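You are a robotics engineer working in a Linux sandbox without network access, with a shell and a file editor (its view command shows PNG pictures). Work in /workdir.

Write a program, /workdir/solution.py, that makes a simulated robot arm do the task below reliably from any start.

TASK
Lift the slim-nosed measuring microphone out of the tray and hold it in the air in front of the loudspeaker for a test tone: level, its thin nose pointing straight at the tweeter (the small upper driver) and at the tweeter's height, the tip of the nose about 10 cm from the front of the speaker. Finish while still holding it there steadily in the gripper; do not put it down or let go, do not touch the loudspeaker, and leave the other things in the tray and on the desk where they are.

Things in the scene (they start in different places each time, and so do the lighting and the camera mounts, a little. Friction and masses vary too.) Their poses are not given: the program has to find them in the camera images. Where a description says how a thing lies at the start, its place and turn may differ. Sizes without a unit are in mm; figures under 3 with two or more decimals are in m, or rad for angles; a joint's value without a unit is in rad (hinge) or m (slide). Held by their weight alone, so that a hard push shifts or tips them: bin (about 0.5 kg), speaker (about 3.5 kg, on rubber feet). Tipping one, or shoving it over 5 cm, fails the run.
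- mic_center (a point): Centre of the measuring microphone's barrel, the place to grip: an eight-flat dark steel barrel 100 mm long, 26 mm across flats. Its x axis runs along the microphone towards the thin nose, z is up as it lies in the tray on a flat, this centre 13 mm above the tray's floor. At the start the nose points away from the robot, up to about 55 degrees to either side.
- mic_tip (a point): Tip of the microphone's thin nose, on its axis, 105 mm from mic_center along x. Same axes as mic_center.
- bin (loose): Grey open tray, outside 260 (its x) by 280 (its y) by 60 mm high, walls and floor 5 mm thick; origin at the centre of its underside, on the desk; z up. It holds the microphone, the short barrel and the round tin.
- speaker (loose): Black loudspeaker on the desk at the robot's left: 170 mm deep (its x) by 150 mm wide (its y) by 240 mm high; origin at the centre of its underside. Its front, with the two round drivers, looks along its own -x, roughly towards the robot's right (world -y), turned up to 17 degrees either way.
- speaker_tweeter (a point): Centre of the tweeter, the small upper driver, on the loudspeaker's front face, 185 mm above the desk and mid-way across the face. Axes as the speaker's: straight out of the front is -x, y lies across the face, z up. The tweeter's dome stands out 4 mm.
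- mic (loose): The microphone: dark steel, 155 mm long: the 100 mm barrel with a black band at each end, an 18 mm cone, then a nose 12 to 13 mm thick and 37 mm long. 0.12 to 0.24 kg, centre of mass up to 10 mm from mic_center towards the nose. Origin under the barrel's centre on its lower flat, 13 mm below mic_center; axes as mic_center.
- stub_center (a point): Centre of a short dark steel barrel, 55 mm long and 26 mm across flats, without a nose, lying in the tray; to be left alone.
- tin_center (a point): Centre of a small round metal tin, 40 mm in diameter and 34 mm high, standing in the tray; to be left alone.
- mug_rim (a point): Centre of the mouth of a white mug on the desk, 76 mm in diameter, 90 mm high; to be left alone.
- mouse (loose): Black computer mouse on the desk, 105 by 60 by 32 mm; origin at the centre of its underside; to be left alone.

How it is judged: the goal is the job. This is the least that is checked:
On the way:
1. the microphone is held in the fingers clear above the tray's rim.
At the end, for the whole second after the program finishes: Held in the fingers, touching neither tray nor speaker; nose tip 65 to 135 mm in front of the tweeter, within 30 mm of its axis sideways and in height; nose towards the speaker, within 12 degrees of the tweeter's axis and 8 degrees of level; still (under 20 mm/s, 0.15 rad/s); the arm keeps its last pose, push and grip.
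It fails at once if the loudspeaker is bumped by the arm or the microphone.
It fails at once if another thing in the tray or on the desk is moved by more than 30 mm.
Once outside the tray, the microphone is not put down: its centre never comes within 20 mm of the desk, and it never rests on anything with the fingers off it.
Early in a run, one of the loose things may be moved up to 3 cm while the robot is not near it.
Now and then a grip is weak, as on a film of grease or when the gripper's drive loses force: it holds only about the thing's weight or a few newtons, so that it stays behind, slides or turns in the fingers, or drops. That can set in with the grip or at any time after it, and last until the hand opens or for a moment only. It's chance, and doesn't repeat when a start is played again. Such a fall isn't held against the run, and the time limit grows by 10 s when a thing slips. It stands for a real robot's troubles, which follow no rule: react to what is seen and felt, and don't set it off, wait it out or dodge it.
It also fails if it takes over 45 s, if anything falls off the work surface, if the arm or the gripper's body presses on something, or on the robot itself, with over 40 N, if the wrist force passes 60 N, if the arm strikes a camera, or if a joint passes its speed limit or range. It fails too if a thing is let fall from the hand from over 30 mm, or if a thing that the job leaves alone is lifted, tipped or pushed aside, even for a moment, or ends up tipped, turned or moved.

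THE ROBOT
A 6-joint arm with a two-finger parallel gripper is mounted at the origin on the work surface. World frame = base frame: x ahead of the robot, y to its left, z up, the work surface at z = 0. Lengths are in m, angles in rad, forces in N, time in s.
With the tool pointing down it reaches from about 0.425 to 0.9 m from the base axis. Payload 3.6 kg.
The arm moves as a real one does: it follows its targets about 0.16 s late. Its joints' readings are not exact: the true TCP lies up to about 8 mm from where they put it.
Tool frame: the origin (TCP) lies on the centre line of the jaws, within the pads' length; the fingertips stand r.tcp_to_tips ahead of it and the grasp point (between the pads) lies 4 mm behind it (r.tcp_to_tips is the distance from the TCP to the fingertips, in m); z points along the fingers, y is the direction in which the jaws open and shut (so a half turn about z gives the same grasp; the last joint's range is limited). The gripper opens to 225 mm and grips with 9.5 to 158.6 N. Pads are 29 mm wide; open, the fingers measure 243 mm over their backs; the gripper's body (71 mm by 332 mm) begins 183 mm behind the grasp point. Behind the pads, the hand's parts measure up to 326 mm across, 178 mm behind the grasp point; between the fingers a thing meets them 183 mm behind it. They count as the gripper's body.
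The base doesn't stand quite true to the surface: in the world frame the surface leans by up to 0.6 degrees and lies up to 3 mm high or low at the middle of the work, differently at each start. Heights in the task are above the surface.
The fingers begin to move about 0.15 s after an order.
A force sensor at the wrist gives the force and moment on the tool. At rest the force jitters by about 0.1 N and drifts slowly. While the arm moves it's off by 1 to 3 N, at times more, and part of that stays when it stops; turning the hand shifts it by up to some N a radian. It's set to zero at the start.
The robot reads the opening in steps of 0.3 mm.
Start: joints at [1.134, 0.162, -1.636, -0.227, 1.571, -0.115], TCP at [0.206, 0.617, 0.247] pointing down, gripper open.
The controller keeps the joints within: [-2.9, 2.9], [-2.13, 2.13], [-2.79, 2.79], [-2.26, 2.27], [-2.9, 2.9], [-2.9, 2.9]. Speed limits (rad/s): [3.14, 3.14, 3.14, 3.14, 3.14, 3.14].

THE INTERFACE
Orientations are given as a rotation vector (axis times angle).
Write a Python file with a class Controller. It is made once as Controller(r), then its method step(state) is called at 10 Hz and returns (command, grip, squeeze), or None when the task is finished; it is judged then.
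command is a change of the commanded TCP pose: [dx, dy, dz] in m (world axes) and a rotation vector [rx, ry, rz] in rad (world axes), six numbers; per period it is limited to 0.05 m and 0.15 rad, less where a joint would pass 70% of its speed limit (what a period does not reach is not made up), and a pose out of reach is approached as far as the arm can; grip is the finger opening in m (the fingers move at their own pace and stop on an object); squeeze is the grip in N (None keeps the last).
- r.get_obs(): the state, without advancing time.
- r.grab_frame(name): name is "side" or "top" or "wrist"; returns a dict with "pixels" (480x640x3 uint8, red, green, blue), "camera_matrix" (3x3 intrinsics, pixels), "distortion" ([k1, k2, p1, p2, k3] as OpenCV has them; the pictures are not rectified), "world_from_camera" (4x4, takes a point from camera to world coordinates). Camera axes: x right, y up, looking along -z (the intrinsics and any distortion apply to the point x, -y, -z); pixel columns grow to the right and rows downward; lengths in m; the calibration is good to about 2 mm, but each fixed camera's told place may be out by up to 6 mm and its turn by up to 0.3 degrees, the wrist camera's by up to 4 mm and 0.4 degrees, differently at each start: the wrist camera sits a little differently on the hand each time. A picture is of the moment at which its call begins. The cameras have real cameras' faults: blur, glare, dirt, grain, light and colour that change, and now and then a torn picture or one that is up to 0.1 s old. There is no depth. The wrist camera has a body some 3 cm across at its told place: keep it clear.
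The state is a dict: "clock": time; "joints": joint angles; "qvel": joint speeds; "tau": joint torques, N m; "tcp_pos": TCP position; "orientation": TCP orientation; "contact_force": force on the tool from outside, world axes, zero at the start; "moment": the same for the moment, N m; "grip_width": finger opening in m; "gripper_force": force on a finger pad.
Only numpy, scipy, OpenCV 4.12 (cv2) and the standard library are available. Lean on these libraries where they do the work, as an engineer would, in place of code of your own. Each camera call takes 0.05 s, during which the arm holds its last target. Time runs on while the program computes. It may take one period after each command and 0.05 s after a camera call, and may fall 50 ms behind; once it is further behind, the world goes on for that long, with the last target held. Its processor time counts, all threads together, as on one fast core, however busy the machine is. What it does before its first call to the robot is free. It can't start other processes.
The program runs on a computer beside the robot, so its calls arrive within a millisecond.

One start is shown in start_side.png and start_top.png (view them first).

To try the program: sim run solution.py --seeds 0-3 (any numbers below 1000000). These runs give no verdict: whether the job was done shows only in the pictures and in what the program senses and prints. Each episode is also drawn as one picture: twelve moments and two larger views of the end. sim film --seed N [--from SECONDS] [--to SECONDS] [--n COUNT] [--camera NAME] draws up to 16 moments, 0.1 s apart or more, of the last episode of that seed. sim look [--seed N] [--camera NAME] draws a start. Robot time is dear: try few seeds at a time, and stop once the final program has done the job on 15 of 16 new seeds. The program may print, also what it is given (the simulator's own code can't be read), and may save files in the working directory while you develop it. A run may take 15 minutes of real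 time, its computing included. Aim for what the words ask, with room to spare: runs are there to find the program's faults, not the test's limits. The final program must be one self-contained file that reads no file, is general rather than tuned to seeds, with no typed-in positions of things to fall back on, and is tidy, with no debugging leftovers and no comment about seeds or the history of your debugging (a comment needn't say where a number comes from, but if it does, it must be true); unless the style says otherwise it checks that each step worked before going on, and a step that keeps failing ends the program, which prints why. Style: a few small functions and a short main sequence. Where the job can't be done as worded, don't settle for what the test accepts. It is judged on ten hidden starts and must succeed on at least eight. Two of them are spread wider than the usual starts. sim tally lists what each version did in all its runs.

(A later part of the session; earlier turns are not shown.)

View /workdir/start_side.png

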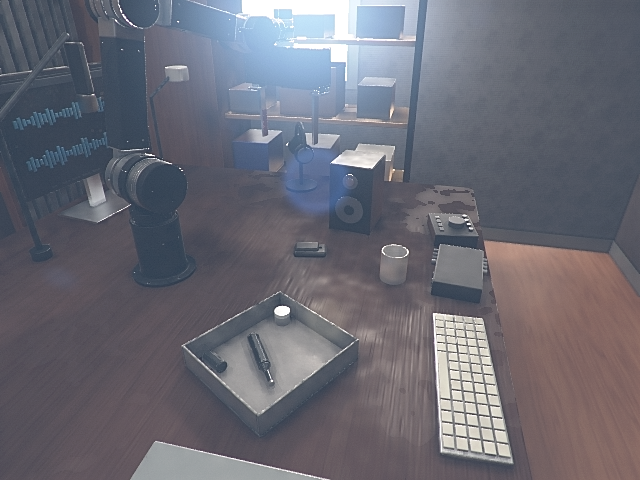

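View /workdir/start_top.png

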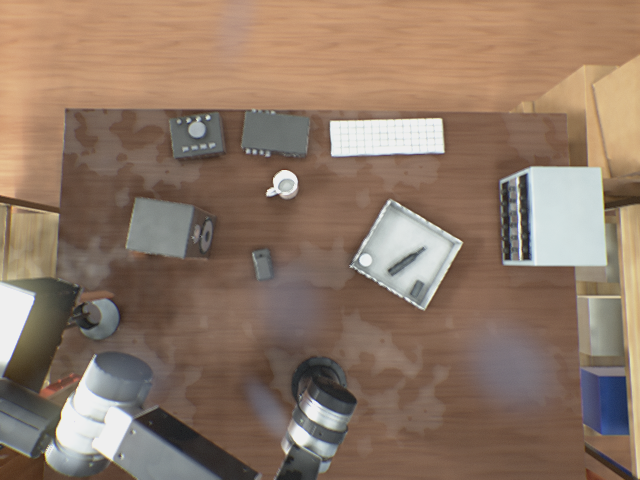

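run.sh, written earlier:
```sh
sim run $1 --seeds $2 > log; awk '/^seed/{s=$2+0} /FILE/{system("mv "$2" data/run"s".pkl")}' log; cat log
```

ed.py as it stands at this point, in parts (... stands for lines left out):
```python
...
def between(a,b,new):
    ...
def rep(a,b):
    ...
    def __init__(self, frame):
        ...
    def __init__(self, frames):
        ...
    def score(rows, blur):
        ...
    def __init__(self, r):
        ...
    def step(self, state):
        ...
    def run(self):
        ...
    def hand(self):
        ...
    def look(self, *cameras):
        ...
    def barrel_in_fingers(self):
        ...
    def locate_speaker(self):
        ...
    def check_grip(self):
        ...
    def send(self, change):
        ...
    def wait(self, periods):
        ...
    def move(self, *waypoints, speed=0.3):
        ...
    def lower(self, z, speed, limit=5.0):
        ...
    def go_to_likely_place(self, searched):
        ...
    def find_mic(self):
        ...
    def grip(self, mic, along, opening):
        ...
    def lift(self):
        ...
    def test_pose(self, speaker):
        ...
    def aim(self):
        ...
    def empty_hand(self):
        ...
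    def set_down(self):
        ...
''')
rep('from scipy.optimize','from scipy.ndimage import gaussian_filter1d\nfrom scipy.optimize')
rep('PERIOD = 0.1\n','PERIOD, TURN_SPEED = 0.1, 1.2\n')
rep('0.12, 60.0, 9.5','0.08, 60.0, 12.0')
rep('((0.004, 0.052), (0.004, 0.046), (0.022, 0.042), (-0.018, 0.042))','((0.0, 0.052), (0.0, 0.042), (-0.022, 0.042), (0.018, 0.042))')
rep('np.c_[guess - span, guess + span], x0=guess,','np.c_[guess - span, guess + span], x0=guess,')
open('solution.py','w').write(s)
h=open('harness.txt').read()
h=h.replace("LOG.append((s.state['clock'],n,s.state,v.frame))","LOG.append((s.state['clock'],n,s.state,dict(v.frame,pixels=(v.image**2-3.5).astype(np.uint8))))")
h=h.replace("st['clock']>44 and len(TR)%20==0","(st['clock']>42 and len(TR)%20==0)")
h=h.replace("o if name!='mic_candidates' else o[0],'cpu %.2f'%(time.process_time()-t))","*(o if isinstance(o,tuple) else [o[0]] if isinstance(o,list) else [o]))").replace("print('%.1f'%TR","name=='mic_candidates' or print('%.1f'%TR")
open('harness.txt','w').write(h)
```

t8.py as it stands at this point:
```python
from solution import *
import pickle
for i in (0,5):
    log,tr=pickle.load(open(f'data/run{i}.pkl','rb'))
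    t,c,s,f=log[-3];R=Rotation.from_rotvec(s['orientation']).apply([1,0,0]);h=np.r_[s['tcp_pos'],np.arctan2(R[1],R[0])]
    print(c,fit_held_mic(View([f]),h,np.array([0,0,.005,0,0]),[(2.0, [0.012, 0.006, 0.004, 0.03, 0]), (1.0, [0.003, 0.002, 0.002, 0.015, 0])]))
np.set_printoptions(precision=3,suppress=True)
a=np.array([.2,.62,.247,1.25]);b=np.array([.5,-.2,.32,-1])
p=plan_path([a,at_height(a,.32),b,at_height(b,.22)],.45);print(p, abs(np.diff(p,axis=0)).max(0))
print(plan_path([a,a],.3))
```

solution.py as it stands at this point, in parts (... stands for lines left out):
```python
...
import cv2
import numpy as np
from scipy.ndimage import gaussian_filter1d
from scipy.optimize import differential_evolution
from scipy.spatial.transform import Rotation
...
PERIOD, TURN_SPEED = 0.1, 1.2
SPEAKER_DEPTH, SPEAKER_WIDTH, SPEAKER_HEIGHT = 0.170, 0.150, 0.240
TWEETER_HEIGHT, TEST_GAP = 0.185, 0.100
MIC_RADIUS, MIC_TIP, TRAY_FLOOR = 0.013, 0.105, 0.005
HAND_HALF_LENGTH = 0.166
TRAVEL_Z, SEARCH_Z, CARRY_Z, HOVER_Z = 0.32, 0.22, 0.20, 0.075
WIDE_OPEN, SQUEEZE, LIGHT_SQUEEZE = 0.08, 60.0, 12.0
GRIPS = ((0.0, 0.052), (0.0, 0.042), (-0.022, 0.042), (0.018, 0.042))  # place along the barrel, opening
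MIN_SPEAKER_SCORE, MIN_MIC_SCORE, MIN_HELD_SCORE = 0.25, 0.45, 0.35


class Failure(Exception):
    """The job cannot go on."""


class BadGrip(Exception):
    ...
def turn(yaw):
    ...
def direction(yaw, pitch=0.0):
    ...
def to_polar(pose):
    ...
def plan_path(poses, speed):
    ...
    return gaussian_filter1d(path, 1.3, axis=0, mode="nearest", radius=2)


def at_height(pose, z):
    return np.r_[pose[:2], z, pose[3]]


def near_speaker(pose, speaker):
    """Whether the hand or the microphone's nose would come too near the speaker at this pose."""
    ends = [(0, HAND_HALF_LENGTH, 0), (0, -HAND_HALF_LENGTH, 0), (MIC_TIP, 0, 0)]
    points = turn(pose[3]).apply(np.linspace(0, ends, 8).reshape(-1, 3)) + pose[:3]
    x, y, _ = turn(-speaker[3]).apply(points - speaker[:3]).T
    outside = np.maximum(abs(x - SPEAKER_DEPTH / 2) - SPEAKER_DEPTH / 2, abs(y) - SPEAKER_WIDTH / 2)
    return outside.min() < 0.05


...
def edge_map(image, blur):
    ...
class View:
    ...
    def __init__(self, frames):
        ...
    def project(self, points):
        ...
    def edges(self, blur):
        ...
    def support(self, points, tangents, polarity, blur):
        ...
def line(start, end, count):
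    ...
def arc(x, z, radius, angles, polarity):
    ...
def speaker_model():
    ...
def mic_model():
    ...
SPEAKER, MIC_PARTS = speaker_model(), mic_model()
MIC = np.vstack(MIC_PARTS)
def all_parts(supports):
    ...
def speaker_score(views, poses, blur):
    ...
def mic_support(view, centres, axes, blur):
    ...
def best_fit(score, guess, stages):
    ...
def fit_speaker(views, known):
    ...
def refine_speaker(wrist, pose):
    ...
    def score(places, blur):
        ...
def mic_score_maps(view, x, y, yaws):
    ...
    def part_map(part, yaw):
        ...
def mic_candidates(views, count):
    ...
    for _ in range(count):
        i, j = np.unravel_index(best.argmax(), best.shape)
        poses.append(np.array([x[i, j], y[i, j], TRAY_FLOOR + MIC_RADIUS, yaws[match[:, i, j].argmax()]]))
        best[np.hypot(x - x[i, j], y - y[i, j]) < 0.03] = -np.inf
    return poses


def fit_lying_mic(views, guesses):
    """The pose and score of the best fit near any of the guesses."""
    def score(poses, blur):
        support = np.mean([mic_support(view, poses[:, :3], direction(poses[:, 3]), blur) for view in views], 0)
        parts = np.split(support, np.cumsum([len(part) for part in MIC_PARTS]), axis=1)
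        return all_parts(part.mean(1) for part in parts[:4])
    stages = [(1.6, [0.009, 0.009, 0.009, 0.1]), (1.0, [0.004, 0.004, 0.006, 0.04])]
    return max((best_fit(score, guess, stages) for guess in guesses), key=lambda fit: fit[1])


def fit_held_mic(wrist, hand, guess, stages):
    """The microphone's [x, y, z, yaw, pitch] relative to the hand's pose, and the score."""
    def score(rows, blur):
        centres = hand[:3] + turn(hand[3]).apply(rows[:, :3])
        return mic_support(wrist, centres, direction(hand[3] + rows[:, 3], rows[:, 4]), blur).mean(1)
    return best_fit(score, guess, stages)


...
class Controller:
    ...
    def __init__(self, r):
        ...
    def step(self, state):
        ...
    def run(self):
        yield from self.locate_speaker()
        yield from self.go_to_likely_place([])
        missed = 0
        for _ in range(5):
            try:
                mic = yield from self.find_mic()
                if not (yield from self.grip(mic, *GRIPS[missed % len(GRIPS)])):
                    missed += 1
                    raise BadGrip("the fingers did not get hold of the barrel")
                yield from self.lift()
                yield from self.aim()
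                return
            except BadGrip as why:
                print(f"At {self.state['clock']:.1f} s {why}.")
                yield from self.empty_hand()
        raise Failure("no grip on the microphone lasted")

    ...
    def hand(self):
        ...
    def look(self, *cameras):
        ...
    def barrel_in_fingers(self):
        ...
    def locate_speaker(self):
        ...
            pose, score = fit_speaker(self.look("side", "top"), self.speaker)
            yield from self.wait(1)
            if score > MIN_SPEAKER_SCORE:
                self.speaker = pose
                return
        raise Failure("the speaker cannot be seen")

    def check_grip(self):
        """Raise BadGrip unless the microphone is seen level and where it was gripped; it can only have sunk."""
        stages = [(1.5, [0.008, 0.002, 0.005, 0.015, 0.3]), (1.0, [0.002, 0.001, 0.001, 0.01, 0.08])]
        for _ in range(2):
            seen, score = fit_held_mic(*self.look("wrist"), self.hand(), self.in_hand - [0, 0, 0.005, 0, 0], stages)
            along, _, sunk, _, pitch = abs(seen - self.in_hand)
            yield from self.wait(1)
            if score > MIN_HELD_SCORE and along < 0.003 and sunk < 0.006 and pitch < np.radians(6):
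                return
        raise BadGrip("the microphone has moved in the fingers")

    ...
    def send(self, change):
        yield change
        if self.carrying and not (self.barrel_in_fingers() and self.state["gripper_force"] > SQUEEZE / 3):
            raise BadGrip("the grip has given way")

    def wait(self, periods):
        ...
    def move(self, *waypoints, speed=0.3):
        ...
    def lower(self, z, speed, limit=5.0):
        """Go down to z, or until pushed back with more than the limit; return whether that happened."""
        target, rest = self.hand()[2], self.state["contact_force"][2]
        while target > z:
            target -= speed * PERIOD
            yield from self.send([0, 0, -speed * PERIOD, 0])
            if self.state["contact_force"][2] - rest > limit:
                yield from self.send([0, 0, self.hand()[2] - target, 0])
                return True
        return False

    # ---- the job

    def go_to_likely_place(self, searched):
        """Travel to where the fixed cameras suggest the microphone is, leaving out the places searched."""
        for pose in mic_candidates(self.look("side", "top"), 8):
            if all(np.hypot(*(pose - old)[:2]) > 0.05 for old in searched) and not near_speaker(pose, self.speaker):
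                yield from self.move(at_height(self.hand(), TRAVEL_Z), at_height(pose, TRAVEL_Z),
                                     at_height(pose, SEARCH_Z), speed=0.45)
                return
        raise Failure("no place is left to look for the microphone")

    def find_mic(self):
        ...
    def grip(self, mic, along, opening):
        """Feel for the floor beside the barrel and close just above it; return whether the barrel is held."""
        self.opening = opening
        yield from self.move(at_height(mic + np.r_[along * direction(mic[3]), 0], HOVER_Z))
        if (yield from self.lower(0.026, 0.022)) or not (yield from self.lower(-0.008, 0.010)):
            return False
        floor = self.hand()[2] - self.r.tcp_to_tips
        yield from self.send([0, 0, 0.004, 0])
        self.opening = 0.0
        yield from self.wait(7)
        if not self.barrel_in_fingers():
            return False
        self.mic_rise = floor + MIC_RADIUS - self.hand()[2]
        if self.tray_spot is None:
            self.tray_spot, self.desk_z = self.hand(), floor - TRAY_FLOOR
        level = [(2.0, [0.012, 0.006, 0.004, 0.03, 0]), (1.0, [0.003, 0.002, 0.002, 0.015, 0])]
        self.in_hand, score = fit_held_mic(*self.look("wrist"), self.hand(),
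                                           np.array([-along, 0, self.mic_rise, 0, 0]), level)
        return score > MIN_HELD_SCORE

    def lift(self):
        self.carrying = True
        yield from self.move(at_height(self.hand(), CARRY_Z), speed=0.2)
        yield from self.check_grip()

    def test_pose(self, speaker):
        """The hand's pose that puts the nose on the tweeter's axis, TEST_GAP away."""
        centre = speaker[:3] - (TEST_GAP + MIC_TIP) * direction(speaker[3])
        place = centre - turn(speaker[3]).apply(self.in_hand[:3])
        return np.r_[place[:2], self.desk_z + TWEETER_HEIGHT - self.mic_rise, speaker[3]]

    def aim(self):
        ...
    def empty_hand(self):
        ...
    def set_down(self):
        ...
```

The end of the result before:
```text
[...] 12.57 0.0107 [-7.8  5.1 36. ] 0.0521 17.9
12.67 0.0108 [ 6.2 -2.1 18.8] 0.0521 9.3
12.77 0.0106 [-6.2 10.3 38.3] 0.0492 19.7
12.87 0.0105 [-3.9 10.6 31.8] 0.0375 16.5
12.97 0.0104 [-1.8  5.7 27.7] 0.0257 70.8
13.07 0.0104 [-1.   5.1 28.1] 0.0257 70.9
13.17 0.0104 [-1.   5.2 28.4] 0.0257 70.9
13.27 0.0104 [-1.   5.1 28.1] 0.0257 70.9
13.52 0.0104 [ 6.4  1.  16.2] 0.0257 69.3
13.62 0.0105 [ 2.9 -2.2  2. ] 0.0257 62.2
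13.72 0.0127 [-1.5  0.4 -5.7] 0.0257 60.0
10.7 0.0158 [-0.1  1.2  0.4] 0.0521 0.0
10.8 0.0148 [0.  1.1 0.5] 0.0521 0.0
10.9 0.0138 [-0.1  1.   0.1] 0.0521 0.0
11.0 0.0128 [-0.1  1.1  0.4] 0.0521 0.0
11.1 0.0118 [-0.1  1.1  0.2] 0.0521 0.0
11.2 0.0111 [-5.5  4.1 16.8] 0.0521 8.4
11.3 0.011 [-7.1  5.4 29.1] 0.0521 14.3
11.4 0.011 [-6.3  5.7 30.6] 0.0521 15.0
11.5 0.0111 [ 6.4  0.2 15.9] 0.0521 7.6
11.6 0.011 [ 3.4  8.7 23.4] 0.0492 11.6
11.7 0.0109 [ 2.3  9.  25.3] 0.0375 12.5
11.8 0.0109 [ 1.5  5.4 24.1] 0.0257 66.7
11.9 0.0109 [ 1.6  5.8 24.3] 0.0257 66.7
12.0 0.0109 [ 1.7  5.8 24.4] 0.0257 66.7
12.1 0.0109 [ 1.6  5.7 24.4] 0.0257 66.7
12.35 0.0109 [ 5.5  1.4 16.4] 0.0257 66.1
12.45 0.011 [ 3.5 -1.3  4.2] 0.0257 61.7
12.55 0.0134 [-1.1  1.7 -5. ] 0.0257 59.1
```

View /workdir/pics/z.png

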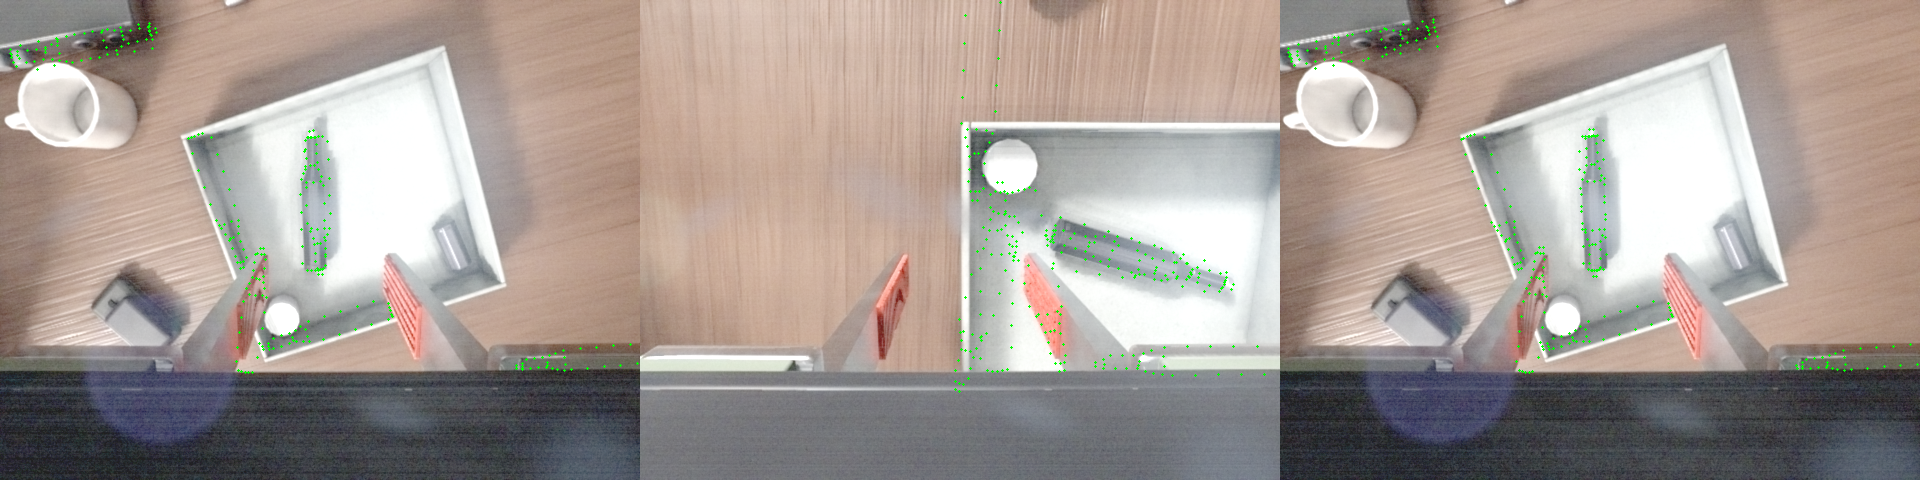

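```bash
cd /workdir; cat > ed.py <<'E'
s=open('solution.py').read()
def between(a,b,new):
    global s
    i=s.index(a);j=s.index(b,i) if b else len(s);s=s[:i]+new+s[j:]
def rep(a,b):
    global s
    assert a in s,a
    s=s.replace(a,b)
between('def fit_lying_mic','def fit_held_mic','''def fit_lying_mic(view, guess):
    """The microphone's pose near the guess, and the score; the cone's ends count against mere parallel lines."""
    def score(poses, blur):
        support = mic_support(view, poses[:, :3], direction(poses[:, 3]), blur)
        *parts, cone = (p.mean(1) for p in np.split(support, np.cumsum([len(p) for p in MIC_PARTS[:-1]]), axis=1))
        return all_parts(parts) + 0.25 * cone
    return best_fit(score, guess, [(1.6, [0.009, 0.009, 0.009, 0.1]), (1.0, [0.004, 0.004, 0.006, 0.04])])


def best_lying_mic(wrist, expected, rejected):
    """The best fit in the wrist view, favouring one that agrees with the expected pose; None if none is good."""
    guesses = mic_candidates([wrist], 8) + ([] if expected is None else [expected])
    fits = [fit_lying_mic(wrist, guess) for guess in guesses]
    fits = [(pose, score + 0.15 * (expected is not None and alike(pose, expected))) for pose, score in fits
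            if score > MIN_MIC_SCORE and not any(alike(pose, old) for old in rejected)]
    return max(fits, key=lambda fit: fit[1])[0] if fits else None


''')
rep('''def near_speaker''','''def alike(pose, other):
    return np.hypot(*(pose - other)[:2]) < 0.05 and np.cos(pose[3] - other[3]) > 0.9


def near_speaker''')
between('    def go_to_likely_place','    def grip(','''    def go_to_likely_place(self, rejected):
        """Travel to where the fixed cameras suggest the microphone is, and return that pose."""
        for pose in mic_candidates(self.look("side", "top"), 8):
            if not any(alike(pose, old) for old in rejected) and not near_speaker(pose, self.speaker):
                yield from self.move(at_height(self.hand(), TRAVEL_Z), at_height(pose, TRAVEL_Z),
                                     at_height(pose, SEARCH_Z), speed=0.45)
                return pose
        raise Failure("no place is left to look for the microphone")

    def find_mic(self, expected):
        """Search with the wrist camera, first where the hand is; return the pose, confirmed from close above."""
        rejected = []
        for _ in range(5):
            mic = best_lying_mic(*self.look("wrist"), expected, rejected)
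            if mic is None:
                rejected += [] if expected is None else [expected]
                expected = yield from self.go_to_likely_place(rejected)
                continue
            if not near_speaker(mic, self.speaker):
                yield from self.move(at_height(mic, 0.17), at_height(mic, HOVER_Z))
                closer, score = fit_lying_mic(*self.look("wrist"), mic)
                if score > MIN_MIC_SCORE:
                    return closer
                yield from self.move(at_height(self.hand(), SEARCH_Z))
            rejected.append(mic)
        raise Failure("the microphone cannot be seen anywhere that the hand can safely go")

''')
rep('''        yield from self.go_to_likely_place([])
''','''        expected = yield from self.go_to_likely_place([])
''')
rep('mic = yield from self.find_mic()','mic = yield from self.find_mic(expected)')
rep('''                yield from self.empty_hand()
''','''                yield from self.empty_hand()
                expected = mic if alike(self.hand(), mic) else None
''')
rep('''        """Go down to z, or until pushed back with more than the limit; return whether that happened."""''','''        """Go down to z; if pushed back with more than the limit, draw back a little and return where that was."""''')
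rep('''                yield from self.send([0, 0, self.hand()[2] - target, 0])
                return True
        return False
''','''                touch = self.hand()[2]
                yield from self.send([0, 0, touch - target + 0.006, 0])
                yield from self.wait(2)
                return touch
        return None
''')
rep('''        if (yield from self.lower(0.026, 0.022)) or not (yield from self.lower(-0.008, 0.010)):
            return False
        floor = self.hand()[2] - self.r.tcp_to_tips
        yield from self.send([0, 0, 0.004, 0])
''','''        if (yield from self.lower(0.026, 0.022)) is not None:
            return False
        touch = yield from self.lower(-0.008, 0.010)
        if touch is None:
            return False
        floor = touch - self.r.tcp_to_tips
''')
rep('0.25, 0.45, 0.35','0.2, 0.42, 0.35')
open('solution.py','w').write(s)
h=open('harness.txt').read()
h=h.replace("'fit_lying_mic',","'best_lying_mic','fit_lying_mic',").replace("name=='mic_candidates' or print","name=='mic_candidates' or (name=='fit_lying_mic' and o[1]<.38) or print")
open('harness.txt','w').write(h)
E
python3 ed.py; cat solution.py harness.txt > dev.py; sh run.sh dev.py 6; sh run.sh dev.py 12-15; cat > t10.py <<'E'
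import pickle
for i in (6,12):
    log,tr=pickle.load(open(f'data/run{i}.pkl','rb'))
    for s in tr:
        if s['tcp_pos'][2]<.016: print(round(s['clock'],2),s['tcp_pos'][2].round(4),s['contact_force'].round(1),round(s['grip_width'],4),round(s['gripper_force'],1))
E
python3 t10.py
```

```text
seed 6: ran (20.6 s, 1.45 s of it while the program computed)
  peaks (forces smoothed over 0.04 s; joint_speed as a share of its limit): {'wrist_N': 14.13, 'joint_speed': 0.31}
  printed:
    0.0 fit_speaker [0.4533 0.3808 0.0025 1.5533] 0.5806389898335671
    4.5 fit_lying_mic [ 0.4032 -0.075   0.0324  1.6301] 0.5289188497574184
    4.5 fit_lying_mic [ 0.5207 -0.0641  0.0197 -0.237 ] 0.5523599507107193
    4.5 fit_lying_mic [ 0.7753  0.1471  0.0173 -1.6444] 0.44256115903309146
    4.5 fit_lying_mic [ 0.5207 -0.0642  0.0203 -0.2303] 0.5525900433502494
    4.5 best_lying_mic [ 0.5207 -0.0642  0.0203 -0.2303]
    6.5 fit_lying_mic [ 0.5221 -0.0658  0.0216 -0.2311] 0.6931778209440063
    12.2 fit_held_mic [ 0.001  -0.0014  0.0094  0.0048  0.    ] 0.5895726076172044
    14.0 fit_held_mic [ 0.0014 -0.0018  0.0092  0.0078 -0.0061] 0.6491177989907252
    14.2 fit_speaker [0.4755 0.3782 0.0022 1.5565] 0.4603034557053345
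    16.9 fit_speaker [0.4755 0.3782 0.0022 1.5565] 0.5297563758076114
    17.2 refine_speaker [0.4721 0.3828 0.0022 1.5565]
    17.2 fit_held_mic [ 0.0012 -0.0017  0.0084  0.0071 -0.0122] 0.637333580189281
    18.4 refine_speaker [0.4714 0.3827 0.0022 1.5565]
    18.4 fit_held_mic [ 0.0011 -0.0014  0.0095  0.0018 -0.0202] 0.6506256808319854
    Holding the microphone in front of the tweeter.
    END 18.85 [0.468  0.1768 0.18   1.5567] -3.269348880646176e-05 0.005087803226089231 0.025740000000000002 59.99944302253425
    FILE /workdir/data/t8d371cc4.pkl
seed 6 drawn, picture: /workdir/pics/film_32_6.png
1 run
seed 12: ran (22.08 s, 2.03 s of it while the program computed)
  peaks (forces smoothed over 0.04 s; joint_speed as a share of its limit): {'wrist_N': 19.12, 'joint_speed': 0.27}
  printed:
    0.0 fit_speaker [ 0.57    0.3698 -0.0018  1.3816] 0.6249522214125404
    5.0 fit_lying_mic [ 0.5689 -0.2447  0.022  -0.8795] 0.7018907418669266
    5.0 fit_lying_mic [ 0.808  -0.2678  0.003   1.5997] 0.4224221177960448
    5.0 fit_lying_mic [ 0.5983 -0.2818  0.0219  2.2549] 0.40117581403056884
    5.0 fit_lying_mic [ 0.8594 -0.2369  0.0031  1.5842] 0.4762352681955939
    5.0 fit_lying_mic [ 0.5688 -0.2447  0.022  -0.8792] 0.7018555894188783
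    5.0 best_lying_mic [ 0.5689 -0.2447  0.022  -0.8795]
    7.3 fit_lying_mic [ 0.5693 -0.2464  0.022  -0.885 ] 0.7608661403373517
    12.9 fit_held_mic [ 0.0016  0.0005  0.009  -0.0033  0.    ] 0.608093980492817
    14.7 fit_held_mic [ 0.0019  0.0006  0.0088 -0.0043  0.001 ] 0.6651200609954281
    15.0 fit_speaker [ 0.5666  0.3801 -0.0075  1.4209] 0.3704361499038379
    18.2 fit_speaker [ 0.5666  0.3801 -0.0075  1.4209] 0.5124245019008716
    18.7 refine_speaker [ 0.5559  0.3801 -0.0075  1.4209]
    18.7 fit_held_mic [ 0.0021  0.0003  0.0087 -0.0029 -0.0568] 0.6831872273339994
    19.9 refine_speaker [ 0.5567  0.3805 -0.0075  1.4209]
    19.9 fit_held_mic [ 0.0021  0.0002  0.0089 -0.0037 -0.0589] 0.6872717780707818
    Holding the microphone in front of the tweeter.
    END 20.3333 [0.5254 0.1757 0.1807 1.4214] 0.000892361287840474 0.005122365513462287 0.025740000000000002 59.99932062579319
    FILE /workdir/data/t79ffe46a.pkl
seed 13: ran (20.12 s, 1.57 s of it while the program computed)
  peaks (forces smoothed over 0.04 s; joint_speed as a share of its limit): {'wrist_N': 13.52, 'joint_speed': 0.33}
  printed:
    0.0 fit_speaker [0.4326 0.4217 0.005  1.5468] 0.5796086709106378
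    4.1 fit_lying_mic [ 0.4805 -0.0272  0.0193 -0.7528] 0.7218460534581254
    4.1 fit_lying_mic [ 0.5147 -0.0604  0.025   2.3716] 0.4035542208704556
    4.1 fit_lying_mic [ 0.3477 -0.0046  0.012   1.4437] 0.42977196464551903
    4.1 fit_lying_mic [ 0.4406  0.1266  0.0133 -1.0087] 0.3944805452564713
    4.1 fit_lying_mic [ 0.4805 -0.0273  0.0193 -0.7503] 0.721651294165518
    4.1 best_lying_mic [ 0.4805 -0.0272  0.0193 -0.7528]
    6.5 fit_lying_mic [ 0.4809 -0.0271  0.0186 -0.7533] 0.7456567435288086
    12.4 fit_held_mic [ 0.0019 -0.0031  0.0078  0.0085  0.    ] 0.6411907210325202
    14.2 fit_held_mic [ 0.0022 -0.0035  0.0067  0.0137 -0.0444] 0.6327254321012232
    14.5 fit_speaker [0.4261 0.3949 0.003  1.533 ] 0.338903153576693
    17.6 fit_speaker [0.4261 0.3949 0.003  1.533 ] 0.46523604043028954
    18.0 refine_speaker [0.4263 0.3945 0.003  1.533 ]
    18.0 fit_held_mic [ 0.0017 -0.0031  0.0031  0.0024 -0.0067] 0.7074640170257125
    Holding the microphone in front of the tweeter.
    END 18.375 [0.4152 0.1882 0.178  1.5334] -0.002105222336533899 0.0049610015256863395 0.025740000000000002 59.99997766222805
    FILE /workdir/data/t3c4d1875.pkl
seed 14: ran (21.27 s, 1.93 s of it while the program computed)
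  peaks (forces smoothed over 0.04 s; joint_speed as a share of its limit): {'wrist_N': 19.82, 'joint_speed': 0.3}
  printed:
    0.0 fit_speaker [ 0.3973  0.3673 -0.0117  1.4584] 0.6520600256820519
    4.7 fit_lying_mic [ 0.5186 -0.1498  0.0178  0.0146] 0.5636355155189249
    4.7 fit_lying_mic [ 0.5675 -0.1532  0.024   3.1032] 0.4397863678441272
    4.7 fit_lying_mic [ 0.4363 -0.0757  0.023   2.9637] 0.39827607392181086
    4.7 fit_lying_mic [ 0.4145 -0.1403  0.0299 -1.5962] 0.41784428266690316
    4.7 fit_lying_mic [ 0.5186 -0.1496  0.0181  0.0142] 0.5639003875470089
    4.7 best_lying_mic [ 0.5186 -0.1496  0.0181  0.0142]
    7.1 fit_lying_mic [ 0.5189 -0.1515  0.0172  0.0198] 0.7390430729602888
    12.9 fit_held_mic [ 0.0008 -0.0013  0.0063 -0.0042  0.    ] 0.6081734239641163
    14.8 fit_held_mic [ 0.0009 -0.0014  0.0072 -0.003  -0.0467] 0.7154622735688463
    15.1 fit_speaker [ 0.4183  0.3622 -0.0117  1.4598] 0.3889423456618234
    17.5 fit_speaker [ 0.4183  0.3622 -0.0117  1.4598] 0.6096203394015045
    17.9 refine_speaker [ 0.4148  0.3553 -0.0117  1.4598]
    17.9 fit_held_mic [ 0.0003 -0.0011  0.0059 -0.0056 -0.0002] 0.7128357432213508
    19.1 refine_speaker [ 0.4154  0.3542 -0.0117  1.4598]
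    19.1 fit_held_mic [ 0.0001 -0.0012  0.0059 -0.0058  0.0011] 0.7169173203356978
    Holding the microphone in front of the tweeter.
    END 19.525 [0.3907 0.1509 0.1785 1.4598] -0.0014128662117366781 0.005098309521347245 0.025740000000000002 59.89148913882673
    FILE /workdir/data/t6fa20a07.pkl
seed 15: ran (34.71 s, 3.41 s of it while the program computed)
  peaks (forces smoothed over 0.04 s; joint_speed as a share of its limit): {'wrist_N': 18.75, 'joint_speed': 0.37}
  printed:
    0.0 fit_speaker [ 0.4507  0.3524 -0.0026  1.8271] 0.6433175579078642
    4.9 fit_lying_mic [ 0.4495 -0.2013  0.0157 -0.5255] 0.6577185026206162
    4.9 fit_lying_mic [ 0.4866 -0.2376  0.0144  2.7173] 0.4038599663278448
    4.9 fit_lying_mic [ 0.4217 -0.0915  0.0045  2.3934] 0.41468986041598765
    4.9 fit_lying_mic [ 0.4497 -0.2018  0.0175 -0.4841] 0.6053131968266205
    4.9 best_lying_mic [ 0.4495 -0.2013  0.0157 -0.5255]
    7.5 fit_lying_mic [ 0.4506 -0.2033  0.0161 -0.5364] 0.7522948381296831
    13.7 fit_held_mic [ 0.0017  0.0034  0.0092 -0.0004  0.    ] 0.6548316696813951
    At 13.9 s the grip has given way.
    16.9 fit_lying_mic [ 0.4518 -0.1971  0.0172 -0.5295] 0.7001206097973507
    16.9 fit_lying_mic [ 0.4923 -0.2216  0.0182  2.5956] 0.5084964031642267
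    16.9 fit_lying_mic [ 0.3759 -0.0714  0.003  -0.7791] 0.42863331870854426
    16.9 fit_lying_mic [ 0.3558 -0.1145  0.0182 -2.0757] 0.4519939838262247
    16.9 fit_lying_mic [ 0.3322 -0.1548  0.0132  1.1003] 0.4341823823821076
    16.9 fit_lying_mic [ 0.4041 -0.0559  0.0327 -1.0467] 0.42176758874078624
    16.9 fit_lying_mic [ 0.4518 -0.197   0.0173 -0.5295] 0.6996178388768507
    16.9 best_lying_mic [ 0.4518 -0.1971  0.0172 -0.5295]
    19.5 fit_lying_mic [ 0.4521 -0.1987  0.0153 -0.533 ] 0.7357453571965004
    25.6 fit_held_mic [0.003  0.0036 0.0089 0.0047 0.    ] 0.6535078298248764
    27.4 fit_held_mic [ 0.0032  0.0034  0.0098  0.0037 -0.044 ] 0.706749346624646
    27.7 fit_speaker [ 0.4704  0.3683 -0.0015  1.8404] 0.5755482698703989
    30.9 fit_speaker [ 0.4704  0.3683 -0.0015  1.8404] 0.596170847833741
    31.3 refine_speaker [ 0.4579  0.3647 -0.0015  1.8404]
    31.3 fit_held_mic [ 0.0033  0.0034  0.0086  0.0048 -0.0533] 0.6965380609035492
    32.5 refine_speaker [ 0.458   0.365  -0.0015  1.8404]
    32.5 fit_held_mic [ 0.0028  0.0036  0.0085 -0.0011 -0.0561] 0.6931821855509447
    Holding the microphone in front of the tweeter.
    END 32.9583 [0.5169 0.1653 0.1739 1.8405] -0.006075653965548593 0.005153265557163238 0.025740000000000002 59.979460844770074
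    FILE /workdir/data/t8647f327.pkl
seed 12 drawn, picture: /workdir/pics/film_36_12.png
seed 13 drawn, picture: /workdir/pics/film_36_13.png
seed 14 drawn, picture: /workdir/pics/film_36_14.png
seed 15 drawn, picture: /workdir/pics/film_36_15.png
4 run
10.85 0.0157 [ 0.2 -0.6  0.5] 0.0521 0.0
10.95 0.0147 [-0.1 -0.6  0.4] 0.0521 0.0
11.05 0.0137 [-0.1 -0.6  0.6] 0.0521 0.0
11.15 0.013 [-4.   0.7 13. ] 0.0521 6.5
11.25 0.013 [-3.1  1.1 12.8] 0.0521 6.3
11.35 0.013 [ 3.7 -0.4  8. ] 0.0521 3.8
11.45 0.013 [ 3.3 -2.   9. ] 0.0521 4.4
11.55 0.013 [ 3.6 -2.   9.7] 0.0521 4.6
11.65 0.0129 [ 1.8  5.1 13.3] 0.0492 6.4
11.75 0.0129 [ 1.7  3.9 12.4] 0.0375 5.8
11.85 0.0129 [ 0.5  1.3 12. ] 0.0257 64.6
11.95 0.0129 [ 0.6  1.  12. ] 0.0257 64.8
12.05 0.0129 [ 0.5  1.2 12.1] 0.0257 64.8
12.15 0.0129 [ 0.7  0.9 12.1] 0.0257 64.8
12.4 0.0129 [ 4.  -0.   6.9] 0.0257 63.2
12.5 0.0131 [ 1.2 -0.6 -1.6] 0.0257 60.0
11.68 0.0157 [-0.   0.8  0.5] 0.0521 0.0
11.78 0.0147 [-0.   0.4  0.5] 0.0521 0.0
11.88 0.0139 [-2.7  2.3  9.8] 0.0521 4.5
11.98 0.0139 [-2.1  1.8  9.1] 0.0521 4.3
12.08 0.0139 [-2.4  1.8  8.7] 0.0521 4.3
12.18 0.0139 [ 2.9 -1.4 12.3] 0.0521 5.9
12.28 0.0138 [ 3.7 -2.2 14.2] 0.0521 6.9
12.38 0.0138 [ 4.6  4.3 17.9] 0.0492 8.5
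12.48 0.0138 [ 5.3  4.9 18.2] 0.0375 9.0
12.58 0.0138 [ 1.4  3.  17.2] 0.0257 67.0
12.68 0.0138 [ 0.9  2.3 17.7] 0.0257 67.0
12.78 0.0138 [ 0.8  2.6 17.6] 0.0257 67.0
12.88 0.0138 [ 0.8  2.4 17.7] 0.0257 67.0
13.13 0.0138 [ 3.5 -0.5 11.5] 0.0257 65.4
13.23 0.0139 [ 1.3 -0.7  0.4] 0.0257 60.1
```

```bash
cd /workdir; cat > t10.py <<'E'
import pickle,sys
log,tr=pickle.load(open(f'data/run{sys.argv[1]}.pkl','rb'))
for s in tr:
    if float(sys.argv[2])<s['clock']<float(sys.argv[3]): print(round(s['clock'],2),s['tcp_pos'].round(4),s['contact_force'].round(1),round(s['grip_width'],4),round(s['gripper_force'],1))
E
python3 t10.py 15 12.6 15.6
```

View /workdir/pics/film_36_15.png

```text
12.7 [ 0.4508 -0.2027  0.0069] [-6.2  3.  15.7] 0.0521 8.1
12.8 [ 0.4515 -0.2032  0.0069] [-3.7  2.4 14.3] 0.0521 6.9
12.9 [ 0.4513 -0.2031  0.0071] [ 4.  -2.5  4.7] 0.0521 1.7
13.0 [ 0.4505 -0.2025  0.007 ] [ 3.1 -2.5  6.5] 0.0521 3.0
13.1 [ 0.4502 -0.2024  0.007 ] [ 3.1 -2.5  7.2] 0.0521 3.2
13.2 [ 0.4501 -0.2021  0.0069] [ 3.3  4.  10.8] 0.0492 5.0
13.3 [ 0.45   -0.202   0.0068] [2.4 2.7 9. ] 0.0375 4.2
13.4 [ 0.4498 -0.202   0.0068] [-0.1  0.3  8.3] 0.0257 62.1
13.5 [ 0.4499 -0.202   0.0068] [0.3 0.6 8.6] 0.0257 62.6
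13.6 [ 0.4498 -0.2021  0.0068] [ 0.2 -0.9  7.4] 0.0257 36.8
13.7 [ 0.4498 -0.202   0.0068] [ 0.3 -0.5  7.3] 0.026 9.1
13.95 [ 0.4497 -0.202   0.0068] [ 0.7 -1.   5.3] 0.026 7.2
14.05 [ 0.4483 -0.2011  0.0069] [-0.1 -0.2 -0.6] 0.026 7.7
14.15 [ 0.4475 -0.2005  0.0076] [ 0.1 -0.2 -0.5] 0.026 8.2
14.25 [ 0.4479 -0.2008  0.0087] [-0.  -0.7 -0.4] 0.026 8.2
14.35 [ 0.4491 -0.2016  0.0101] [ 0.3 -0.2 -0.2] 0.026 8.2
14.45 [ 0.4499 -0.2021  0.0109] [ 0.2 -0.1 -0.4] 0.026 8.2
14.55 [ 0.4503 -0.2023  0.0113] [ 0.1 -0.4 -0.2] 0.026 8.2
14.65 [ 0.4505 -0.2025  0.0116] [ 0.2 -0.1 -0.5] 0.026 8.2
14.75 [ 0.4506 -0.2026  0.0117] [ 0.  -0.4 -0.3] 0.026 8.2
14.85 [ 0.4507 -0.2026  0.0117] [ 0.1 -0.3 -0.4] 0.026 8.2
14.95 [ 0.4507 -0.2026  0.0117] [-0.1 -0.2 -0.5] 0.026 8.2
15.05 [ 0.4507 -0.2026  0.0118] [ 0.  -0.4 -0.5] 0.026 8.2
15.15 [ 0.4507 -0.2026  0.0117] [ 0.  -0.3 -0.5] 0.026 12.0
15.25 [ 0.4507 -0.2026  0.0118] [-0.1 -0.4 -0.6] 0.026 12.0
15.35 [ 0.4507 -0.2026  0.0117] [ 0.1 -0.5 -0.5] 0.0257 60.0
15.45 [ 0.4507 -0.2026  0.0118] [ 0.  -0.6  0.5] 0.0286 0.0
15.55 [ 0.4507 -0.2026  0.0118] [ 0.  -0.4  0.1] 0.0403 0.0
```

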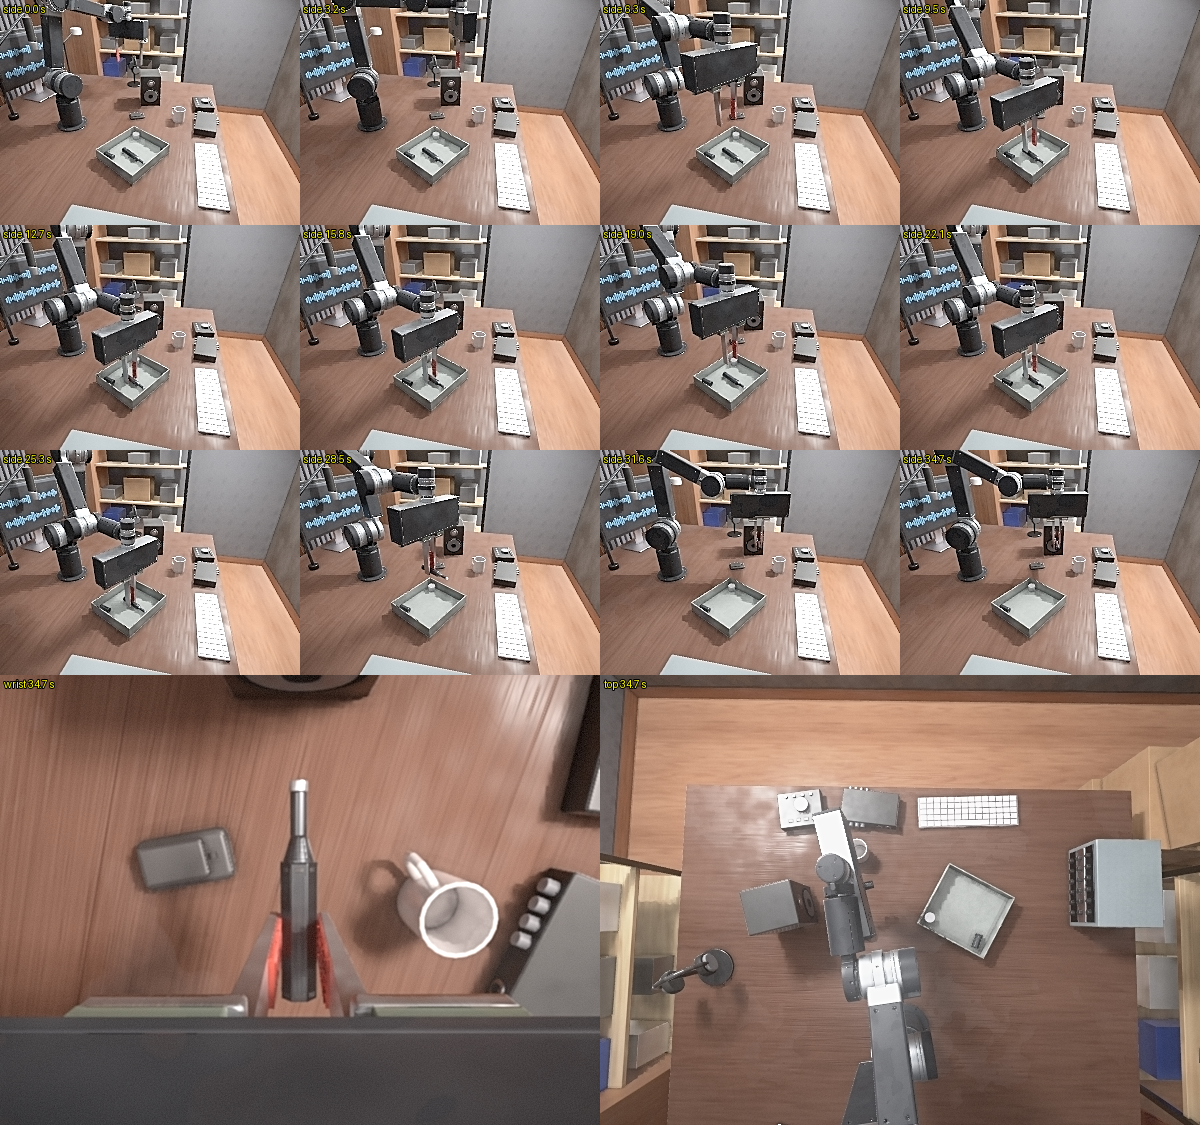

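```bash
cd /workdir; cat > ed.py <<'E'
s=open('solution.py').read()
def rep(a,b):
    global s
    assert a in s,a
    s=s.replace(a,b)
rep('''        if self.carrying and not (self.barrel_in_fingers() and self.state["gripper_force"] > SQUEEZE / 3):
            raise BadGrip("the grip has given way")''','''        if self.carrying and not self.barrel_in_fingers():
            raise BadGrip("the barrel has slipped from between the pads")''')
rep('''    def lift(self):
        self.carrying = True
        yield from self.move(at_height(self.hand(), CARRY_Z), speed=0.2)
''','''    def lift(self):
        self.check_squeeze()
        self.carrying = True
        yield from self.move(at_height(self.hand(), CARRY_Z), speed=0.2)
        self.check_squeeze()
''')
rep('''    def check_grip(self):''','''    def check_squeeze(self):
        if self.state["gripper_force"] < SQUEEZE / 3:
            raise BadGrip("the fingers have lost their force")

    def check_grip(self):''')
rep("Feel for the floor beside the barrel and close just above it;","Feel for the floor beside the barrel and close the fingers there;")
open('solution.py','w').write(s)
E
python3 ed.py
cat > inj_tilt.txt <<'E'

_D=Controller
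class Controller(_D):
    extra=np.zeros(3); did=False
    def step(s,st):
        o=_D.step(s,st)
        if o is not None: o[0][3:]=list(np.array(o[0][3:])+s.extra)
        return o
    def lift(s):
        if not s.did:
            s.did=True; ax=turn(s.hand()[3]).apply([0,1,0]); s.opening=.045
            yield from s.wait(4)
            yield [0,0,abs(np.sin(TILT))*.015,0]
            s.extra=-ax*TILT/5; yield from s.wait(5); s.extra=np.zeros(3); yield from s.wait(2)
            s.opening=0; yield from s.wait(6)
            for i in range(5): yield [0,0,.015,0]
            s.extra=ax*TILT/5; yield from s.wait(5); s.extra=np.zeros(3); yield from s.wait(3)
        yield from _D.lift(s)
E
cat > inj_drop.txt <<'E'

_D=Controller
class Controller(_D):
    t0=None; n=0
    def aim(s):
        if s.t0 is None: s.t0=s.state['clock']
        yield from _D.aim(s)
    def step(s,st):
        o=_D.step(s,st)
        if o is not None and s.t0 and st['clock']>s.t0+DELAY and s.n<3:
            s.n+=1; return o[0],0.0285,o[2]
        return o
E
(cat solution.py harness.txt inj_tilt.txt; echo "TILT=np.radians(9)") > dev_tilt.py; sh run.sh dev_tilt.py 16 | grep -v fit_lying
(cat solution.py harness.txt inj_tilt.txt; echo "TILT=np.radians(30)") > dev_tilt.py; sh run.sh dev_tilt.py 17| grep -v fit_lying
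(cat solution.py harness.txt inj_drop.txt; echo "DELAY=2.2") > dev_drop.py; sh run.sh dev_drop.py 18-19
```

```text
seed 16: ran (38.18 s, 2.18 s of it while the program computed)
  peaks (forces smoothed over 0.04 s; joint_speed as a share of its limit): {'wrist_N': 27.74, 'joint_speed': 0.3}
  printed:
    0.0 fit_speaker [ 0.5629  0.278  -0.0022  1.4427] 0.603047345481886
    4.6 best_lying_mic [ 0.5896 -0.1302  0.0224  0.498 ]
    12.1 fit_held_mic [-0.     -0.0001  0.0081 -0.0055  0.    ] 0.5883078183978796
    16.7 fit_held_mic [-0.0004 -0.0005  0.0021  0.0026 -0.0942] 0.6811168099650078
    16.9 fit_held_mic [-0.0005 -0.0004  0.0017  0.0027 -0.095 ] 0.6808905186804218
    At 17.2 s the microphone has moved in the fingers.
    22.7 best_lying_mic [ 0.593  -0.1302  0.024   0.502 ]
    30.3 fit_held_mic [ 0.0018 -0.0001  0.0081 -0.0234  0.    ] 0.603310965312024
    32.1 fit_held_mic [ 0.0017 -0.0005  0.0079 -0.0276 -0.0108] 0.6724453286474777
    32.4 fit_speaker [ 0.5566  0.2605 -0.0036  1.4588] 0.3256569686049011
    34.4 fit_speaker [ 0.5566  0.2605 -0.0036  1.4588] 0.5238044951248038
    34.8 refine_speaker [ 0.5532  0.2654 -0.0036  1.4588]
    34.8 fit_held_mic [ 0.0017 -0.0002  0.0079 -0.0257 -0.0014] 0.7295564569325911
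    36.0 refine_speaker [ 0.5532  0.2657 -0.0036  1.4588]
    36.0 fit_held_mic [ 0.0017 -0.0002  0.0078 -0.0265  0.0015] 0.737140671039621
    Holding the microphone in front of the tweeter.
    END 36.4333 [0.5301 0.0599 0.1811 1.4589] 0.0010426328339979583 0.005089240303155227 0.025740000000000002 58.93486730515207
    FILE /workdir/data/t0da35a2b.pkl
seed 16 drawn, picture: /workdir/pics/film_37_16.png
1 run
seed 17: ran (38.76 s, 2.46 s of it while the program computed)
  peaks (forces smoothed over 0.04 s; joint_speed as a share of its limit): {'wrist_N': 29.06, 'joint_speed': 0.39}
  printed:
    0.0 fit_speaker [ 0.5164  0.3502 -0.0002  1.3821] 0.694364437723861
    5.1 best_lying_mic [ 0.5611 -0.2611  0.0188  0.4472]
    13.2 fit_held_mic [-0.0012 -0.0004  0.0085 -0.0001  0.    ] 0.583081354393572
    17.7 fit_held_mic [-0.0067 -0.0004  0.003   0.0031 -0.2663] 0.6494293062326809
    18.0 fit_held_mic [-0.0066 -0.0005  0.0032  0.0046 -0.2703] 0.646724196901131
    At 18.2 s the microphone has moved in the fingers.
    23.7 best_lying_mic [ 0.5629 -0.2625  0.0208  0.4436]
    31.6 fit_held_mic [ 0.001  -0.0002  0.0087  0.0026  0.    ] 0.5968027424920971
    33.5 fit_held_mic [ 0.0013 -0.0005  0.0092 -0.0005 -0.0334] 0.680689889497848
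    33.7 fit_speaker [ 0.5168  0.334  -0.0029  1.3777] 0.3667744589665923
    36.2 fit_speaker [ 0.5168  0.334  -0.0029  1.3777] 0.5753292826862604
    36.6 refine_speaker [ 0.5194  0.3338 -0.0029  1.3777]
    36.6 fit_held_mic [ 0.0013 -0.0005  0.0081  0.0005  0.0018] 0.7158098108031683
    Holding the microphone in front of the tweeter.
    END 37.0083 [0.477  0.1315 0.177  1.3781] -0.002774544074453042 0.005238633941445777 0.025740000000000002 59.99543933139648
    FILE /workdir/data/t14e5b08f.pkl
seed 17 drawn, picture: /workdir/pics/film_38_17.png
1 run
seed 18: stopped at 45.00 s: out of time (45.0 s, 4.54 s of it while the program computed)
  peaks (forces smoothed over 0.04 s; joint_speed as a share of its limit): {'wrist_N': 47.42, 'joint_speed': 0.37}
  printed:
    0.0 fit_speaker [0.5195 0.4011 0.0106 1.6927] 0.6413847883779775
    4.5 fit_lying_mic [ 0.4652 -0.0914  0.023  -0.1102] 0.4442082436884699
    4.5 fit_lying_mic [ 0.374  -0.0524  0.0151 -1.7623] 0.455464981487402
    4.5 fit_lying_mic [ 0.511  -0.1092  0.0304  2.8668] 0.38793063954436835
    4.5 fit_lying_mic [ 0.4653 -0.0914  0.0228 -0.1099] 0.44434766001652803
    4.5 best_lying_mic [ 0.4653 -0.0914  0.0228 -0.1099]
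    6.6 fit_lying_mic [ 0.4649 -0.0934  0.0216 -0.1477] 0.5945137529148069
    12.5 fit_held_mic [ 0.0016 -0.0015  0.0089 -0.0241  0.    ] 0.5440484589069254
    14.3 fit_held_mic [ 0.0018 -0.0014  0.0095 -0.0269 -0.04  ] 0.6803039388808733
    14.6 fit_speaker [0.5223 0.4298 0.0111 1.7007] 0.6359472384667206
    17.3 fit_speaker [0.5223 0.4298 0.0111 1.7007] 0.5864975694935043
    At 17.7 s the barrel has slipped from between the pads.
    19.3 fit_lying_mic [0.4998 0.0825 0.027  1.4555] 0.44713809219754563
    19.3 fit_lying_mic [0.7848 0.1467 0.0154 1.475 ] 0.41406676914953966
    19.3 best_lying_mic [0.4998 0.0825 0.027  1.4555]
    23.1 fit_lying_mic [ 0.4359  0.0131  0.003  -1.7895] 0.41756141395722435
    23.1 fit_lying_mic [ 0.5532  0.0171  0.0248 -1.5362] 0.4503279021858761
    23.1 fit_lying_mic [ 0.3721 -0.0186  0.0302  1.2188] 0.41790865428373664
    23.1 fit_lying_mic [ 0.4189 -0.0432  0.0234  1.2314] 0.39740820768892
    23.1 fit_lying_mic [0.6012 0.2225 0.0109 1.895 ] 0.43738370085996736
    23.1 fit_lying_mic [ 0.3924  0.0429  0.0133 -1.9229] 0.4238284213207775
    23.1 best_lying_mic [ 0.5532  0.0171  0.0248 -1.5362]
    28.9 fit_lying_mic [ 0.7941 -0.0837  0.0068 -1.5202] 0.5180361629953514
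    28.9 fit_lying_mic [ 0.8265 -0.1696  0.0049  1.628 ] 0.4058105090999473
    28.9 fit_lying_mic [ 0.8698 -0.0804  0.0093 -1.5208] 0.44237997390648043
    28.9 fit_lying_mic [ 0.8206 -0.0821  0.0108 -1.5108] 0.47260791818309156
    28.9 fit_lying_mic [ 0.5559  0.06    0.0153 -0.1023] 0.4683042378251816
    28.9 best_lying_mic [ 0.7941 -0.0837  0.0068 -1.5202]
    31.8 fit_lying_mic [ 0.7947 -0.0827  0.0022 -1.5188] 0.5403817742464782
    At 36.5 s the fingers did not get hold of the barrel.
    38.6 fit_lying_mic [ 0.814  -0.0805  0.003  -1.5287] 0.5362902672833555
    38.6 fit_lying_mic [ 0.8682 -0.0782  0.0031 -1.5252] 0.5416621816912721
    38.6 fit_lying_mic [ 0.7959 -0.2231  0.003  -1.5332] 0.4549670435534745
    38.6 fit_lying_mic [ 0.8423 -0.1733  0.0329 -1.5439] 0.5288050092518906
    38.6 fit_lying_mic [ 0.7938 -0.0812  0.0025 -1.5099] 0.5379438552406809
    38.6 best_lying_mic [ 0.7938 -0.0812  0.0025 -1.5099]
    40.7 fit_lying_mic [ 0.79   -0.0832  0.0025 -1.5381] 0.5835082713769929
    END 43.4417 [ 0.789  -0.083   0.0359 -1.5383] -0.00029857439024932615 0.005146605228584546 0.042042 0.0
    FILE /workdir/data/t4fc71f3e.pkl
seed 19: stopped at 45.00 s: out of time (45.0 s, 4.77 s of it while the program computed)
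  peaks (forces smoothed over 0.04 s; joint_speed as a share of its limit): {'wrist_N': 36.18, 'joint_speed': 0.36}
  printed:
    0.0 fit_speaker [ 0.5352  0.3151 -0.0005  1.8469] 0.6672311940175646
    4.3 fit_lying_mic [ 0.4199 -0.0564  0.0159 -0.3366] 0.6795305676134303
    4.3 fit_lying_mic [ 0.4709 -0.0907  0.0059  2.8693] 0.4439112640421903
    4.3 fit_lying_mic [ 0.3337 -0.0106  0.0272 -1.6449] 0.5021412226598215
    4.3 fit_lying_mic [ 0.3307 -0.0729  0.0304  1.4509] 0.42472454768134354
    4.3 fit_lying_mic [ 0.3243  0.0636  0.0205 -0.5786] 0.4158287150366523
    4.3 fit_lying_mic [ 0.4199 -0.0564  0.0155 -0.3367] 0.6796119953296682
    4.3 best_lying_mic [ 0.4199 -0.0564  0.0155 -0.3367]
    6.4 fit_lying_mic [ 0.4197 -0.0573  0.0155 -0.3343] 0.6840531406519047
    12.5 fit_held_mic [ 0.0015  0.0017  0.0058 -0.0029  0.    ] 0.6259894852216045
    14.3 fit_held_mic [ 0.0017  0.0016  0.0062 -0.0057 -0.038 ] 0.673346140421927
    14.6 fit_speaker [0.5532 0.3274 0.0003 1.8396] 0.6787339722847238
    At 17.5 s the barrel has slipped from between the pads.
    19.1 fit_lying_mic [ 0.5726 -0.0194  0.0328  1.475 ] 0.4408769225595647
    19.1 fit_lying_mic [ 0.7875  0.196   0.003  -1.675 ] 0.41920305101562816
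    19.1 fit_lying_mic [ 0.6892  0.0678  0.0031 -1.1797] 0.43233510226871613
    19.1 fit_lying_mic [ 0.7806  0.1252  0.0032 -1.6271] 0.39954800383379097
    19.1 fit_lying_mic [ 0.7759  0.1635  0.0214 -1.6606] 0.4241677411617932
    19.1 best_lying_mic [ 0.5726 -0.0194  0.0328  1.475 ]
    23.0 fit_lying_mic [ 0.7865 -0.0794  0.0162 -1.5239] 0.547340199597217
    23.0 fit_lying_mic [ 0.8396 -0.0793  0.0139 -1.5235] 0.4431037456095129
    23.0 fit_lying_mic [ 0.7911 -0.1351  0.01    1.6001] 0.5632028343613165
    23.0 fit_lying_mic [ 0.4899 -0.139   0.0124  1.23  ] 0.4037631284862708
    23.0 fit_lying_mic [ 0.7821  0.1477  0.0079 -1.6525] 0.45541229433546804
    23.0 fit_lying_mic [ 0.8696 -0.1634  0.007   1.586 ] 0.4131222915585069
    23.0 fit_lying_mic [ 0.8136 -0.1334  0.0203  1.622 ] 0.5158847899372542
    23.0 best_lying_mic [ 0.7911 -0.1351  0.01    1.6001]
    27.2 fit_lying_mic [ 0.847  -0.264   0.003   1.6024] 0.5012123604171078
    27.2 fit_lying_mic [ 0.8515 -0.1959  0.0038 -1.4094] 0.4647726534954397
    27.2 fit_lying_mic [ 0.8154 -0.092   0.033  -1.5117] 0.490786434194169
    27.2 fit_lying_mic [ 0.7188 -0.271   0.003   1.2232] 0.39719548115956965
    27.2 fit_lying_mic [ 0.7896 -0.0847  0.0053 -1.5311] 0.4935179680852175
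    27.2 fit_lying_mic [ 0.7969 -0.1963  0.0327 -1.5161] 0.5002082571380827
    27.2 fit_lying_mic [ 0.7967 -0.2709  0.0241  1.6075] 0.47055545143683764
    27.2 fit_lying_mic [ 0.863  -0.0809  0.008  -1.4933] 0.4251761234940735
    27.2 best_lying_mic [ 0.847  -0.264   0.003   1.6024]
    29.8 fit_lying_mic [ 0.8474 -0.2563  0.0179  1.6377] 0.48021634608133273
    At 34.9 s the fingers did not get hold of the barrel.
    37.0 fit_lying_mic [ 0.8028 -0.3928  0.0031  1.6195] 0.46989315528153747
    37.0 fit_lying_mic [ 0.7927 -0.0827  0.0031 -1.5082] 0.5236615115617352
    37.0 fit_lying_mic [ 0.8244 -0.2539  0.0299 -1.5043] 0.5400170911284384
    37.0 fit_lying_mic [ 0.8223 -0.2023  0.0329 -1.5396] 0.5093542413591744
    37.0 fit_lying_mic [ 0.8526 -0.3778  0.0276  1.5977] 0.5176212170179051
    37.0 fit_lying_mic [ 0.8431 -0.15    0.0315 -1.5129] 0.4857380767407833
    37.0 fit_lying_mic [ 0.8493 -0.3046  0.0325 -1.5456] 0.4813989342336112
    37.0 fit_lying_mic [ 0.8462 -0.2273  0.0289 -1.5459] 0.5222041718149909
    37.0 fit_lying_mic [ 0.8473 -0.2527  0.0299  1.6295] 0.49145347459284905
    37.0 best_lying_mic [ 0.8473 -0.2527  0.0299  1.6295]
    39.2 fit_lying_mic [ 0.8473 -0.2469  0.0414  1.5905] 0.5402656919721354
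    END 43.3667 [ 0.8467 -0.2463  0.0182  1.5889] -0.0025817905234702737 0.005144105334418147 0.042042 13.605163326719776
    FILE /workdir/data/t1a32f3e7.pkl
    At 44.3 s the fingers did not get hold of the barrel.
seed 18 drawn, picture: /workdir/pics/film_40_18.png
seed 19 drawn, picture: /workdir/pics/film_40_19.png
2 run
```

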